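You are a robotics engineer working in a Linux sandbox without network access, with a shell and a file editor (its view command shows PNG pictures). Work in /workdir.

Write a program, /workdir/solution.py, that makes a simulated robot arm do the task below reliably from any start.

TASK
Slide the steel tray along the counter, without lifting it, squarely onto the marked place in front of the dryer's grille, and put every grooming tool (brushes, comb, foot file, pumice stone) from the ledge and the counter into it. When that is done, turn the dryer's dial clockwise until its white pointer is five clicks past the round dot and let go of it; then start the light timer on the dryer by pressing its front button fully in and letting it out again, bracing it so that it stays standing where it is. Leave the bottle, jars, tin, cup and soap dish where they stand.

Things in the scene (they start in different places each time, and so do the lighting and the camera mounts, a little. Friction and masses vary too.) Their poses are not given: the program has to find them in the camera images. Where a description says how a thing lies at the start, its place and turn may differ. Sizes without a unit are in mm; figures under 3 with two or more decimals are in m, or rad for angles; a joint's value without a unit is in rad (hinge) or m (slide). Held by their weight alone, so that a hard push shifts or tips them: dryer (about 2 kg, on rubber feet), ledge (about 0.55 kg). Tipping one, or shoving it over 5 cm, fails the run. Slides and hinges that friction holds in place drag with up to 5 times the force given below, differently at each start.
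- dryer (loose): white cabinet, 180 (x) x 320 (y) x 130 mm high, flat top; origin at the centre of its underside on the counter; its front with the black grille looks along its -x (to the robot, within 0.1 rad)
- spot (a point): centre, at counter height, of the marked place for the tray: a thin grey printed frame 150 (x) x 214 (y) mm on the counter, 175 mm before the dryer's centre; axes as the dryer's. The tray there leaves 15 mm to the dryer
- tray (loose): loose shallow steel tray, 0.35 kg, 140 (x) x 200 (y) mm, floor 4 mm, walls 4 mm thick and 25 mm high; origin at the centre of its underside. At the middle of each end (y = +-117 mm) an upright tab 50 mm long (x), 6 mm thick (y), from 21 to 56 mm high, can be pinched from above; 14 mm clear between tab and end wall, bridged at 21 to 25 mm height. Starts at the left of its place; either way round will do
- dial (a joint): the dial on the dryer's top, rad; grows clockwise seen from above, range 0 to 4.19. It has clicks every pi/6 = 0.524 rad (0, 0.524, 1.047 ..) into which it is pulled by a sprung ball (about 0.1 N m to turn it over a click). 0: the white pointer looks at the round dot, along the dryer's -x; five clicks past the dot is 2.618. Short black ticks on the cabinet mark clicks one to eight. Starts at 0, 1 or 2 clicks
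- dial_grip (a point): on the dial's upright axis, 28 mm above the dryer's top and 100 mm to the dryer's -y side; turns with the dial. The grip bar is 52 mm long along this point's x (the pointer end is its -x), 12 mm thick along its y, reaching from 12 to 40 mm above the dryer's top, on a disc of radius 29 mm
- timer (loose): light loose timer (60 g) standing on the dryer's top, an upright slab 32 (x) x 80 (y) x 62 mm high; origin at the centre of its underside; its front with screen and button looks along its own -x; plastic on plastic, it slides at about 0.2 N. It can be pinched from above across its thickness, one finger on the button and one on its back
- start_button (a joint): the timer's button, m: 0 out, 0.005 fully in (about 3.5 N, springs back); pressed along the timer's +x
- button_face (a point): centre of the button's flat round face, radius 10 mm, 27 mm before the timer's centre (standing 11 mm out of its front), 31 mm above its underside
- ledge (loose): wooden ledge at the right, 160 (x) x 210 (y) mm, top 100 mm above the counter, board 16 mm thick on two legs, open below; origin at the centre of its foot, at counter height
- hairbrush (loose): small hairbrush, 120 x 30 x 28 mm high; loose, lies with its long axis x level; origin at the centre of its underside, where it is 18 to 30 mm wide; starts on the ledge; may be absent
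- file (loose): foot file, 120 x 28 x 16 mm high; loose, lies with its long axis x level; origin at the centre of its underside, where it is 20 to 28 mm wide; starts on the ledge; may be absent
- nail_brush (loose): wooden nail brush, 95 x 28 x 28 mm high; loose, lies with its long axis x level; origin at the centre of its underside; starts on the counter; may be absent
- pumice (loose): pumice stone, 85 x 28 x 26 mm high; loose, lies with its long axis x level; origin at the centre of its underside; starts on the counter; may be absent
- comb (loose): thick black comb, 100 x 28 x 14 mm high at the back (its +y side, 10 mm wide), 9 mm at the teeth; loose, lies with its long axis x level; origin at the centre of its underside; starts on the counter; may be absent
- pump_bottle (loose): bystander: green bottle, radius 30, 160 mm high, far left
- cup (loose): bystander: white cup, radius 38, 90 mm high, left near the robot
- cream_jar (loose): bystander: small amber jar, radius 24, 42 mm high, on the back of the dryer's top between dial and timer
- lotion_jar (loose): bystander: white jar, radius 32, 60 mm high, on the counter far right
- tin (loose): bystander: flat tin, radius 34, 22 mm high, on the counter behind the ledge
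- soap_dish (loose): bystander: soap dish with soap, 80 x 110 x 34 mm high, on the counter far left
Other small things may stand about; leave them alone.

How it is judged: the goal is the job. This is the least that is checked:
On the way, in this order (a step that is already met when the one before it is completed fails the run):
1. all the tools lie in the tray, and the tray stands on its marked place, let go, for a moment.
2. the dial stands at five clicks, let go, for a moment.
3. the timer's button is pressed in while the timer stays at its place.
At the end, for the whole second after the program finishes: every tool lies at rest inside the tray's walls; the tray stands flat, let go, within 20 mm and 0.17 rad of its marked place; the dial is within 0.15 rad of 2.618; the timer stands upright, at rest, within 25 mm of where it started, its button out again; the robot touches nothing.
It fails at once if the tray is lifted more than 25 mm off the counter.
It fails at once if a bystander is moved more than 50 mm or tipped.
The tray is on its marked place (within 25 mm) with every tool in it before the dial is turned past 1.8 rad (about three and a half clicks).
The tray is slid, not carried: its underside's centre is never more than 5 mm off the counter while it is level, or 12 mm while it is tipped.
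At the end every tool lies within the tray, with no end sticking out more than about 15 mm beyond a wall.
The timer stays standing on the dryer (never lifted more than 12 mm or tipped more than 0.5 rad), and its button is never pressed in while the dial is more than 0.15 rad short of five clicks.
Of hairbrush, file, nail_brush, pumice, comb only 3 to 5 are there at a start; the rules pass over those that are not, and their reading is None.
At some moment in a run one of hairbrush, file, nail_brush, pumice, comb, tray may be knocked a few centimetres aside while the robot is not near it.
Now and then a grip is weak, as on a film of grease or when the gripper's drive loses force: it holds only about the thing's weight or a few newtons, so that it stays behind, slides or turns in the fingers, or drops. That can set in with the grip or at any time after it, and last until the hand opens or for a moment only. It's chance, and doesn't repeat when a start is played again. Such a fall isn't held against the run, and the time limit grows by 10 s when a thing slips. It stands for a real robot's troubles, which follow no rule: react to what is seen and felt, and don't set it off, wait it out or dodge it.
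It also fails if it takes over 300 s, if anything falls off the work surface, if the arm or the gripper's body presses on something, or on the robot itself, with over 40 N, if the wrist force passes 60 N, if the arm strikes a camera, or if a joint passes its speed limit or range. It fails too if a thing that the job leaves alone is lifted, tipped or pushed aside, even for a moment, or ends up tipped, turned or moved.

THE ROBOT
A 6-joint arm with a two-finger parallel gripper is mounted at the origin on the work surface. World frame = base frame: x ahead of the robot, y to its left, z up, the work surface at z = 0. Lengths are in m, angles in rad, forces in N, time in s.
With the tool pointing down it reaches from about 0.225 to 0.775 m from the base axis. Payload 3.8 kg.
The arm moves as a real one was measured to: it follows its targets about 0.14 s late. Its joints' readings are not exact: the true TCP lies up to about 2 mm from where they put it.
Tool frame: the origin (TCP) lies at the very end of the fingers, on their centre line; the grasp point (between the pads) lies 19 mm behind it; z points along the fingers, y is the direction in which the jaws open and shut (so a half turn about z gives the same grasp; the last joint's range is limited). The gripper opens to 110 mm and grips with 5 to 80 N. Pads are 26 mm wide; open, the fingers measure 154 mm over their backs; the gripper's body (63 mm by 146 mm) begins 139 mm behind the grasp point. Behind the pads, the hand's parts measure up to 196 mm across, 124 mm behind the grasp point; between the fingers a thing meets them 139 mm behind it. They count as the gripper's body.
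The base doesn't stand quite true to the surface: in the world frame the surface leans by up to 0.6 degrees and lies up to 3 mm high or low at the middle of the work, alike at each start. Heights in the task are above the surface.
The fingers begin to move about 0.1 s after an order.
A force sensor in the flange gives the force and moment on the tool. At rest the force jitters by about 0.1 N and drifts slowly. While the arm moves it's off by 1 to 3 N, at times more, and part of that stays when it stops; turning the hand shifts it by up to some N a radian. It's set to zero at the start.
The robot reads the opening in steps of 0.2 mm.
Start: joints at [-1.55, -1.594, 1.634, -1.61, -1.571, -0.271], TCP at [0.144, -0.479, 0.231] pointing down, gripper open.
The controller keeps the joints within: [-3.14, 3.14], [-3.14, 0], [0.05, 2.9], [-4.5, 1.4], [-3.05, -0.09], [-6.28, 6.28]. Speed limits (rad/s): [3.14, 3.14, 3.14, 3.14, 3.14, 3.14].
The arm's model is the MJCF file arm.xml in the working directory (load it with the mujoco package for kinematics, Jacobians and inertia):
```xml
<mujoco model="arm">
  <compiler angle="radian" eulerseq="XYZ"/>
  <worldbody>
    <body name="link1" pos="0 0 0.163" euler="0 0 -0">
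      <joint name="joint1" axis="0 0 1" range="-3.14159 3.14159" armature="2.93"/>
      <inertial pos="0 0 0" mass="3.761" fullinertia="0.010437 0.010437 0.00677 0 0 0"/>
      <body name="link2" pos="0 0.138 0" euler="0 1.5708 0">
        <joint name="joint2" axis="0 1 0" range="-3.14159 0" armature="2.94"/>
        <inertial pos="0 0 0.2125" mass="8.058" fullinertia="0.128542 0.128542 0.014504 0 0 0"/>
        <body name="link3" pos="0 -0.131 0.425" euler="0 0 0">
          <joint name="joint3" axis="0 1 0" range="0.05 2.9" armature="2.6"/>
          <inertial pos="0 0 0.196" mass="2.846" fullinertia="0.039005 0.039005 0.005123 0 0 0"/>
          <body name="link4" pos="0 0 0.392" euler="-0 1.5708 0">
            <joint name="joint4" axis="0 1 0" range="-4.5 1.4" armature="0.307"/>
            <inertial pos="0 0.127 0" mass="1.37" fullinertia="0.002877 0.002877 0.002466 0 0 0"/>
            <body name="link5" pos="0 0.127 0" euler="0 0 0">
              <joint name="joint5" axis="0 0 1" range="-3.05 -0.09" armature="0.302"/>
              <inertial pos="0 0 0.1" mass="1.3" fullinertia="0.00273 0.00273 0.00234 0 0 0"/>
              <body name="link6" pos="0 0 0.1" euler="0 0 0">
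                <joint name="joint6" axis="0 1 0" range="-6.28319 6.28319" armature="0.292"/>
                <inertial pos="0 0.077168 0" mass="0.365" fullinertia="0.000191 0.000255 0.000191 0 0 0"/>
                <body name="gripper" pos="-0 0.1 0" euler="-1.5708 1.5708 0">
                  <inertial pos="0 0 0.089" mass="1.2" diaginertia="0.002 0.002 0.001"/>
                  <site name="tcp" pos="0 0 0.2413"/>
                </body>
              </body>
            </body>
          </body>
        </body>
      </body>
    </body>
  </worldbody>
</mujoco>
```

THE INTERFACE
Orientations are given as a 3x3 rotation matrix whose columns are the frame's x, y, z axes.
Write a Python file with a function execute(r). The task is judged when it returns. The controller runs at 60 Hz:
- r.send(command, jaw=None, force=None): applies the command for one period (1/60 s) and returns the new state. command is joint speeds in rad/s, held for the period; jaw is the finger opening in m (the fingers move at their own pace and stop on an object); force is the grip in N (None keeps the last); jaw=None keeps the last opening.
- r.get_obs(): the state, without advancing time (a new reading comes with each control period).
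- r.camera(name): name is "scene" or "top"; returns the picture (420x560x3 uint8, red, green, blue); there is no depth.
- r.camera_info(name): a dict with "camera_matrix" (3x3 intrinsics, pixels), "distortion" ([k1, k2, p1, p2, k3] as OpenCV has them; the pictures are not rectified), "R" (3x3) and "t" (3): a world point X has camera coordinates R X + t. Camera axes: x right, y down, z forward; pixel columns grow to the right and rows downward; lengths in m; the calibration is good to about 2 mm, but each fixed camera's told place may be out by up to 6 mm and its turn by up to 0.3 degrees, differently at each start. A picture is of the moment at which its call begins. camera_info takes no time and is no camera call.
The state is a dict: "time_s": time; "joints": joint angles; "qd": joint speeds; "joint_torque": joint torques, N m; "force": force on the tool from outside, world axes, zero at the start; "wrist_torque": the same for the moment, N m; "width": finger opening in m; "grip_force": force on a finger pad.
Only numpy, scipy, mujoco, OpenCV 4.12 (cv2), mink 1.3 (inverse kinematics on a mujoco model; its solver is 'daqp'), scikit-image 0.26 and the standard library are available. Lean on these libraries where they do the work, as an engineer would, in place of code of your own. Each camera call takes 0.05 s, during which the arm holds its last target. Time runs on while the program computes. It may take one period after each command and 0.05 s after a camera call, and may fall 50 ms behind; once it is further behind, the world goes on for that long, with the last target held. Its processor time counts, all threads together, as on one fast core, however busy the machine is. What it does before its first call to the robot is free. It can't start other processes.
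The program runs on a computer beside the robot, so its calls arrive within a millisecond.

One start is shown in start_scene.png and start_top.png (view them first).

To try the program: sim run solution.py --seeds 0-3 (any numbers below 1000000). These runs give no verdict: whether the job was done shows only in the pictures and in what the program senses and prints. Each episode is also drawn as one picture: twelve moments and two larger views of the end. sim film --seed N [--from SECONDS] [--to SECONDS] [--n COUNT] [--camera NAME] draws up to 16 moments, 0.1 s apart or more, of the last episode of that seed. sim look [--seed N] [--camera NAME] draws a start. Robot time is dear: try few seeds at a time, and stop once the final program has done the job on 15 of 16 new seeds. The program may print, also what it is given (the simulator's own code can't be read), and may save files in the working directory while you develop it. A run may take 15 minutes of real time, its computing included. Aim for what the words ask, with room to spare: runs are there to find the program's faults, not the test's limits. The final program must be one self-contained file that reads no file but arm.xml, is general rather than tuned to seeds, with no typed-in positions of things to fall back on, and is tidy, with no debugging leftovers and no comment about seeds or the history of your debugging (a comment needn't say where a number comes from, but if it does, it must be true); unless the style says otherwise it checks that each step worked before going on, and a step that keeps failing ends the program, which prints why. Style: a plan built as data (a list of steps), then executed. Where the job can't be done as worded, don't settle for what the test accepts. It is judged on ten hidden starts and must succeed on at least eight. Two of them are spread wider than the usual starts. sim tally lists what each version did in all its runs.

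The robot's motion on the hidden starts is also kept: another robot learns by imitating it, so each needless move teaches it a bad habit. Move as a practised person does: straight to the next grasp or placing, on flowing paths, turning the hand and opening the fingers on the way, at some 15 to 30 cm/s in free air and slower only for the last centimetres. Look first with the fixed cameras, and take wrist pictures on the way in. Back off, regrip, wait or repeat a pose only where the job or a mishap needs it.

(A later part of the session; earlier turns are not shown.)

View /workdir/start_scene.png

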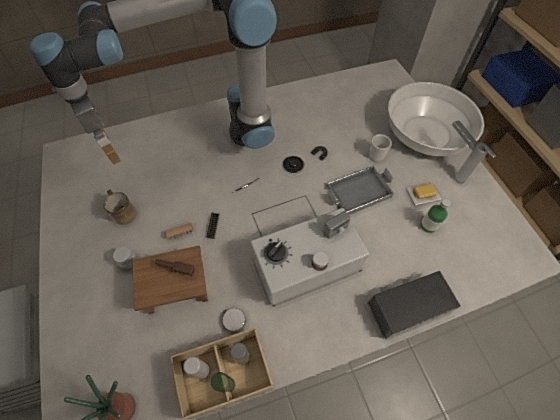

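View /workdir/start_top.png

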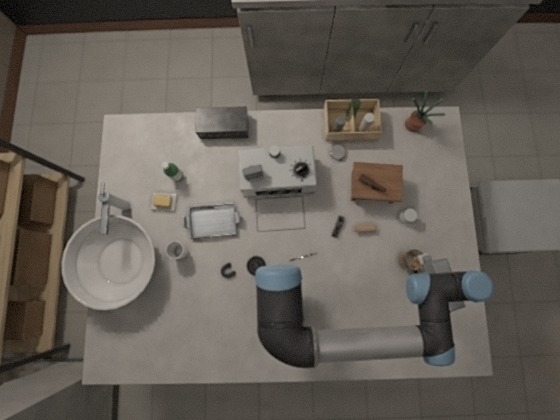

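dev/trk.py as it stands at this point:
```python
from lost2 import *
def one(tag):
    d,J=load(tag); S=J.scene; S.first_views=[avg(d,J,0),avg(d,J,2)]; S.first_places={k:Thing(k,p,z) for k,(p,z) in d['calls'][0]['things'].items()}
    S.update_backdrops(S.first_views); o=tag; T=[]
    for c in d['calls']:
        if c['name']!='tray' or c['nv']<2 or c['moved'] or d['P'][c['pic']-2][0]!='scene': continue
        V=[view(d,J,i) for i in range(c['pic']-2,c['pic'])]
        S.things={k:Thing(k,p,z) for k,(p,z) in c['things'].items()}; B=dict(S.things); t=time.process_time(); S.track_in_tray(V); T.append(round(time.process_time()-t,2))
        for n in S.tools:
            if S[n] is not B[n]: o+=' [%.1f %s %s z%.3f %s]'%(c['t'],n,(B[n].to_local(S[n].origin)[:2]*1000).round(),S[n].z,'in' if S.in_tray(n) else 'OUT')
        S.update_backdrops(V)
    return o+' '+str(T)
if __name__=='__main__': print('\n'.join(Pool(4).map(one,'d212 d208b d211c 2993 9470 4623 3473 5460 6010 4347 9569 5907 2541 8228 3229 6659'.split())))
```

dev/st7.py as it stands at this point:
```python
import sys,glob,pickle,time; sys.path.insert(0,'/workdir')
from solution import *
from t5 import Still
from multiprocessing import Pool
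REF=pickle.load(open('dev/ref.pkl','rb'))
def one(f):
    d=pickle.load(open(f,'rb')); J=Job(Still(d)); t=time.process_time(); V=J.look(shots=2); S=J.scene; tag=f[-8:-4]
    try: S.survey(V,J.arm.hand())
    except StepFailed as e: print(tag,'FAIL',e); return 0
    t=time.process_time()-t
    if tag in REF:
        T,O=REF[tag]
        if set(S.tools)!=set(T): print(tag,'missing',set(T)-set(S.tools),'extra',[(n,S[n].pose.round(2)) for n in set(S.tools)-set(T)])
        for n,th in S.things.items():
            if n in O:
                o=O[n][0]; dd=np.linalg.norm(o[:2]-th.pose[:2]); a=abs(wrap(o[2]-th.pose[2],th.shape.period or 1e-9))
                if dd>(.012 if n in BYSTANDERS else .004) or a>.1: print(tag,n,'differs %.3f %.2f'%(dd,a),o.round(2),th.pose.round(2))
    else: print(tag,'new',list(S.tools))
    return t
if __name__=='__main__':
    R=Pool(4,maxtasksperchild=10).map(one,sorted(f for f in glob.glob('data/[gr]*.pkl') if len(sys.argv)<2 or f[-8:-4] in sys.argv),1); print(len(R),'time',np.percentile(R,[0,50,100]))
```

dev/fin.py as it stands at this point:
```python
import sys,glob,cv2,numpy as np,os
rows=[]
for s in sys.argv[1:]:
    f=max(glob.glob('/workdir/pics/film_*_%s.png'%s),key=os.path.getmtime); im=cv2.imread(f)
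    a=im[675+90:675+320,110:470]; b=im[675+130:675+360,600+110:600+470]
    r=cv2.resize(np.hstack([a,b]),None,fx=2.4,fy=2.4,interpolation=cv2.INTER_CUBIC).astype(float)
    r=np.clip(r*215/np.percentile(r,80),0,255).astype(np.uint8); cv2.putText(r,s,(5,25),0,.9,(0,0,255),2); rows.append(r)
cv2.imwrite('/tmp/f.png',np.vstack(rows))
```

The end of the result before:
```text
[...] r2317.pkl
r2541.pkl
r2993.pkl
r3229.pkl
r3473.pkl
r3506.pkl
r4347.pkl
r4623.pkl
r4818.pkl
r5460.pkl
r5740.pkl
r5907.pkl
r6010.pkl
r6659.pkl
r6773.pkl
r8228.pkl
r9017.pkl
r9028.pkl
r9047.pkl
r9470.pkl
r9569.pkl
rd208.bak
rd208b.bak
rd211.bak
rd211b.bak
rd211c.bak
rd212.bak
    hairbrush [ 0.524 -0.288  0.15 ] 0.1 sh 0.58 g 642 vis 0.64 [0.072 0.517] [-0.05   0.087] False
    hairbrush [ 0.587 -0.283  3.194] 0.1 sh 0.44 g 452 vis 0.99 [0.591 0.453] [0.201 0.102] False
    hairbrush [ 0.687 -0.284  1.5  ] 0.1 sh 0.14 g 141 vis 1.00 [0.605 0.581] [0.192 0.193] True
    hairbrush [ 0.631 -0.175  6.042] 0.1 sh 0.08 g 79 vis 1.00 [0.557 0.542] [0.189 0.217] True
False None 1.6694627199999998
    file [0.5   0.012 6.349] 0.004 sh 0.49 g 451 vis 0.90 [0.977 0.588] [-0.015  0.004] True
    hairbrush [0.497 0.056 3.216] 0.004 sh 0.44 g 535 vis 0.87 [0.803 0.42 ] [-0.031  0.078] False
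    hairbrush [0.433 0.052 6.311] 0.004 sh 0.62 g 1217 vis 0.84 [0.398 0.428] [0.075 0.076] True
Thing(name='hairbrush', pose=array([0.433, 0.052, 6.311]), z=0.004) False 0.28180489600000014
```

```bash
cd /workdir; export OPENBLAS_NUM_THREADS=1 OMP_NUM_THREADS=1 PYTHONUNBUFFERED=1; sed -i "s/3229 6659'/3229 6659 6773 2317 9028 3506 9047 4818 9017'/" dev/trk.py; python dev/trk.py; python dev/st7.py
```

```text
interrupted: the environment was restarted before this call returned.
```

Call bash:
```json
{"restart": true}
```

```bash
cd /workdir; pgrep -u $(id -u) -af python; diff dev/sol_e.py solution.py; awk 'length>100' solution.py; cp solution.py dev/sol_f.py; time timeout 240 sim run solution.py --seeds 251-254 2>&1 | tail -70; timeout 20 python dev/fin.py 251 252 253 254
```

```text
727c727
<         "hairbrush": light.max() < 0.8 and warm.min() > 0.04,
---
>         "hairbrush": light.max() < 0.8 and warm.min() > 0.04 and np.ptp(warm) < 0.09,
835c835
<                                    lambda result: self.is_new_tool(result, views))
---
>                                    lambda result: self.is_new_tool(result, views), tries=24)
955c955
<     def find_tool(self, name, views, levels, area, accept, cues=None):
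---
>     def find_tool(self, name, views, levels, area, accept, cues=None, tries=7):
963c963
<                 allowed = lambda points: support.outside(points) < 0
---
>                 allowed = lambda points: support.outside(points) < 0.012
968c968
<             rough += candidates(name, views, where, z, others, 7, allowed,
---
>             rough += candidates(name, views, where, z, others, tries, allowed,
978a979
>             result = result and self.right_way_round(result, views)
982a984,994
>     def right_way_round(self, result, views):
>         """A fit may have caught only the head or the handle: try the tool turned about either."""
>         tool, best = result.thing, result
>         for side in (-1, 1) if tool.name in PINCH_AT else ():
>             centre = tool.to_world([side * tool.shape.half[0], 0, 0])
>             turned = replace(tool, pose=np.r_[centre[:2], tool.pose[2] + np.pi])
>             rival = self.refine(turned, views, 1, lengthwise(0.008))
>             if rival and rival.gain > 1.15 * best.gain and has_tool_colours(rival):
>                 best = self.refine(rival.thing, views, 2) or rival
>         return best
> 
1103a1116
>             result = self.right_way_round(result, views)
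seed 251: ran (46.8 s, 3.75 s of it while the program computed)
  peaks (forces smoothed over 0.04 s; joint_speed as a share of its limit): {'wrist_N': 11.32, 'joint_speed': 0.47}
  printed:
      9.3 s  done: slide the tray onto its place
     16.3 s  done: put the file in the tray
     22.9 s  done: put the comb in the tray
     28.2 s  done: put the pumice in the tray
     34.3 s  done: put the nail_brush in the tray
     39.0 s  done: turn the dial to five clicks
     43.3 s  done: start the timer
     45.3 s  done: withdraw and check
seed 252: ran (44.62 s, 3.57 s of it while the program computed)
  peaks (forces smoothed over 0.04 s; joint_speed as a share of its limit): {'wrist_N': 4.62, 'joint_speed': 0.41}
  printed:
      9.2 s  done: slide the tray onto its place
     14.5 s  done: put the file in the tray
     16.2 s  could not put the hairbrush in the tray: the hairbrush seems to have moved
     21.1 s  done: put the hairbrush in the tray
     27.3 s  done: put the comb in the tray
     33.1 s  done: put the pumice in the tray
     37.8 s  done: turn the dial to five clicks
     41.0 s  done: start the timer
     42.7 s  done: withdraw and check
seed 253: ran (50.25 s, 4.53 s of it while the program computed)
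  peaks (forces smoothed over 0.04 s; joint_speed as a share of its limit): {'wrist_N': 4.96, 'joint_speed': 0.51}
  printed:
     10.3 s  done: slide the tray onto its place
     15.5 s  done: put the file in the tray
     21.1 s  done: put the hairbrush in the tray
     26.9 s  done: put the comb in the tray
     32.5 s  done: put the pumice in the tray
     37.8 s  done: put the nail_brush in the tray
     43.1 s  done: turn the dial to five clicks
     46.6 s  done: start the timer
     48.5 s  done: withdraw and check
seed 254: ran (36.3 s, 3.3 s of it while the program computed)
  peaks (forces smoothed over 0.04 s; joint_speed as a share of its limit): {'wrist_N': 9.76, 'joint_speed': 0.44}
  printed:
      9.9 s  done: put the pumice in the tray
     14.1 s  done: slide the tray onto its place
     19.9 s  done: put the file in the tray
     24.8 s  done: put the comb in the tray
     29.5 s  done: turn the dial to five clicks
     33.0 s  done: start the timer
     34.8 s  done: withdraw and check
seed 251 drawn, picture: /workdir/pics/film_234_251.png
seed 252 drawn, picture: /workdir/pics/film_234_252.png
seed 253 drawn, picture: /workdir/pics/film_234_253.png
seed 254 drawn, picture: /workdir/pics/film_234_254.png
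4 run

real	1m49.237s
user	0m0.034s
sys	0m0.014s
```

```bash
cd /workdir; cp /tmp/f.png /tmp/f1.png; (timeout 200 sim run solution.py --seeds 255-258 > /tmp/b1.txt 2>&1 &)
```

View /tmp/f1.png

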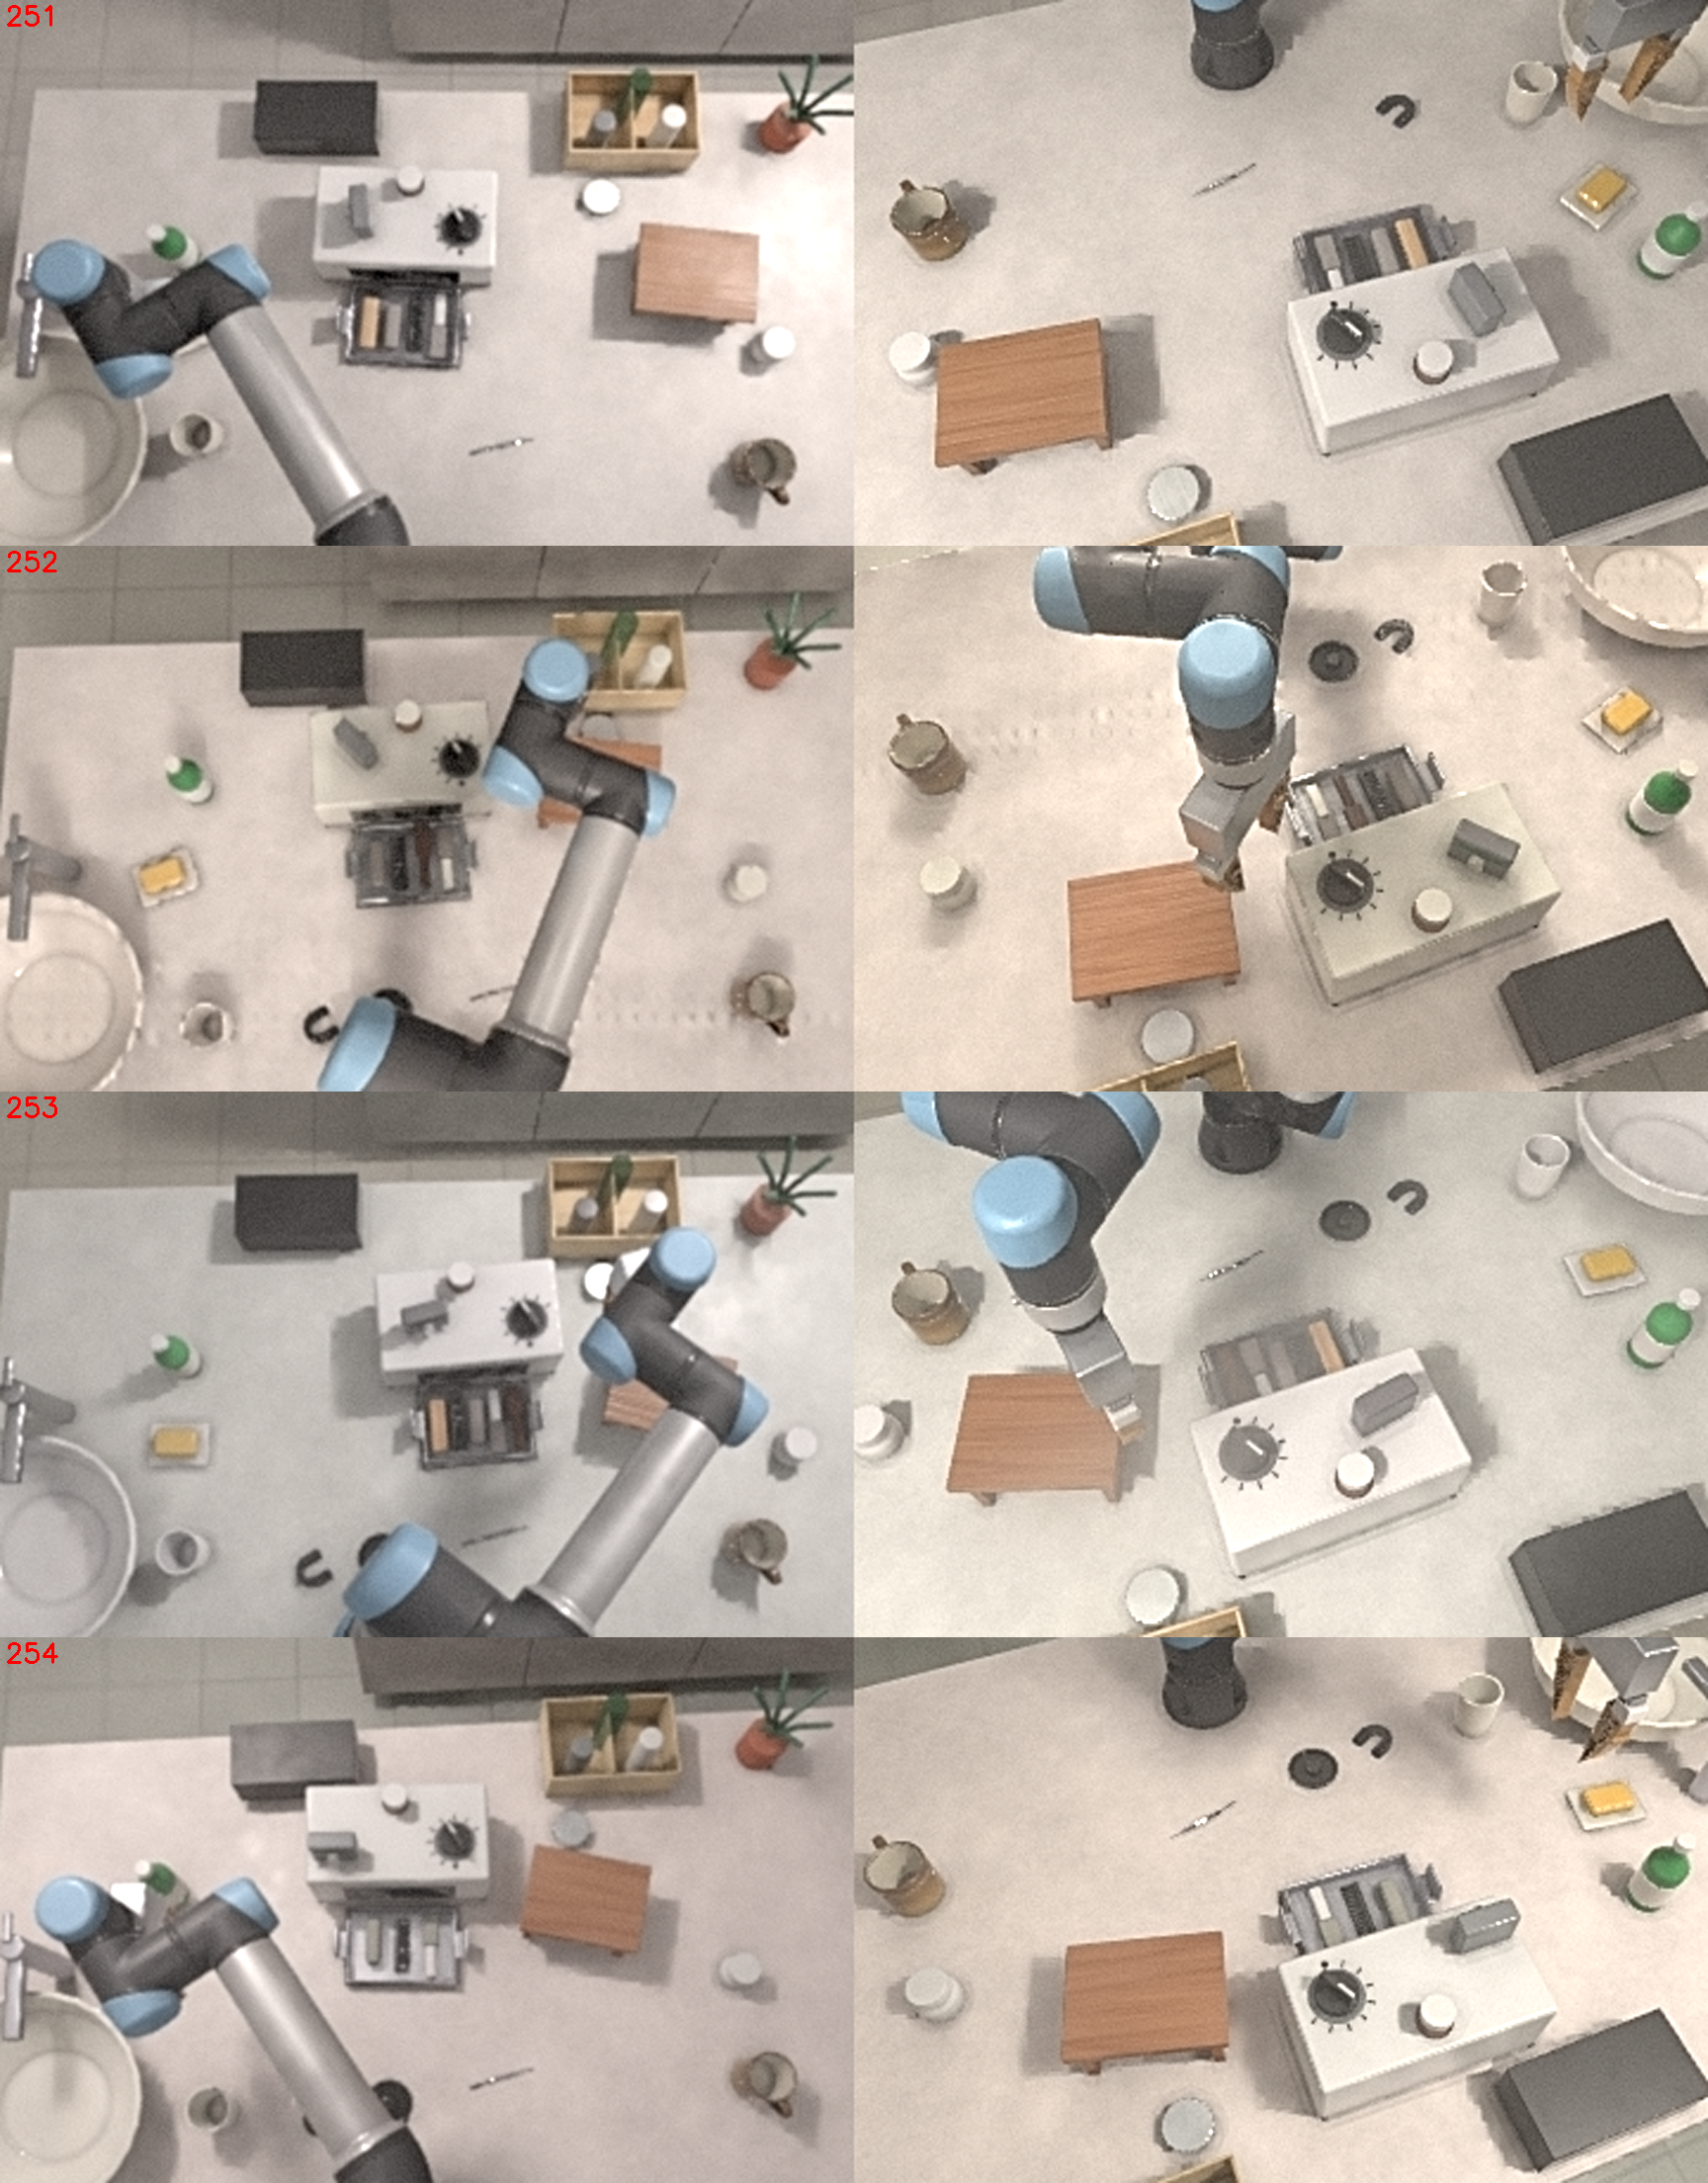

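```bash
cd /workdir; for i in $(seq 100); do grep -q '^4 run' /tmp/b1.txt && break; sleep 2; done; (timeout 200 sim run solution.py --seeds 259-262 > /tmp/b2.txt 2>&1 &); grep -v drawn /tmp/b1.txt; timeout 20 python dev/fin.py 255 256 257 258
```

View /tmp/f.png

```text
seed 255: ran (50.88 s, 4.31 s of it while the program computed)
  peaks (forces smoothed over 0.04 s; joint_speed as a share of its limit): {'wrist_N': 6.32, 'joint_speed': 0.53}
  printed:
      7.8 s  done: slide the tray onto its place
     14.1 s  done: put the file in the tray
     21.2 s  done: put the hairbrush in the tray
     27.7 s  done: put the comb in the tray
     32.6 s  done: put the pumice in the tray
     38.2 s  done: put the nail_brush in the tray
     42.9 s  done: turn the dial to five clicks
     46.9 s  done: start the timer
     48.8 s  done: withdraw and check
seed 256: ran (39.18 s, 3.45 s of it while the program computed)
  peaks (forces smoothed over 0.04 s; joint_speed as a share of its limit): {'wrist_N': 9.42, 'joint_speed': 0.46}
  printed:
     10.1 s  done: slide the tray onto its place
     16.0 s  done: put the hairbrush in the tray
     21.7 s  done: put the comb in the tray
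     27.1 s  done: put the pumice in the tray
     31.7 s  done: turn the dial to five clicks
     36.0 s  done: start the timer
     37.7 s  done: withdraw and check
seed 257: ran (38.43 s, 4.08 s of it while the program computed)
  peaks (forces smoothed over 0.04 s; joint_speed as a share of its limit): {'wrist_N': 28.01, 'joint_speed': 0.41}
  printed:
      8.9 s  done: slide the tray onto its place
     14.5 s  done: put the file in the tray
     20.4 s  done: put the pumice in the tray
     25.5 s  done: put the nail_brush in the tray
     30.9 s  done: turn the dial to five clicks
     34.3 s  done: start the timer
     36.2 s  done: withdraw and check
seed 258: ran (49.48 s, 4.1 s of it while the program computed)
  peaks (forces smoothed over 0.04 s; joint_speed as a share of its limit): {'wrist_N': 4.72, 'joint_speed': 0.45}
  printed:
     10.0 s  done: slide the tray onto its place
     16.0 s  done: put the file in the tray
     21.5 s  done: put the hairbrush in the tray
     27.4 s  done: put the comb in the tray
     32.4 s  done: put the pumice in the tray
     38.3 s  done: put the nail_brush in the tray
     43.1 s  done: turn the dial to five clicks
     46.5 s  done: start the timer
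     47.9 s  done: withdraw and check
4 run
```

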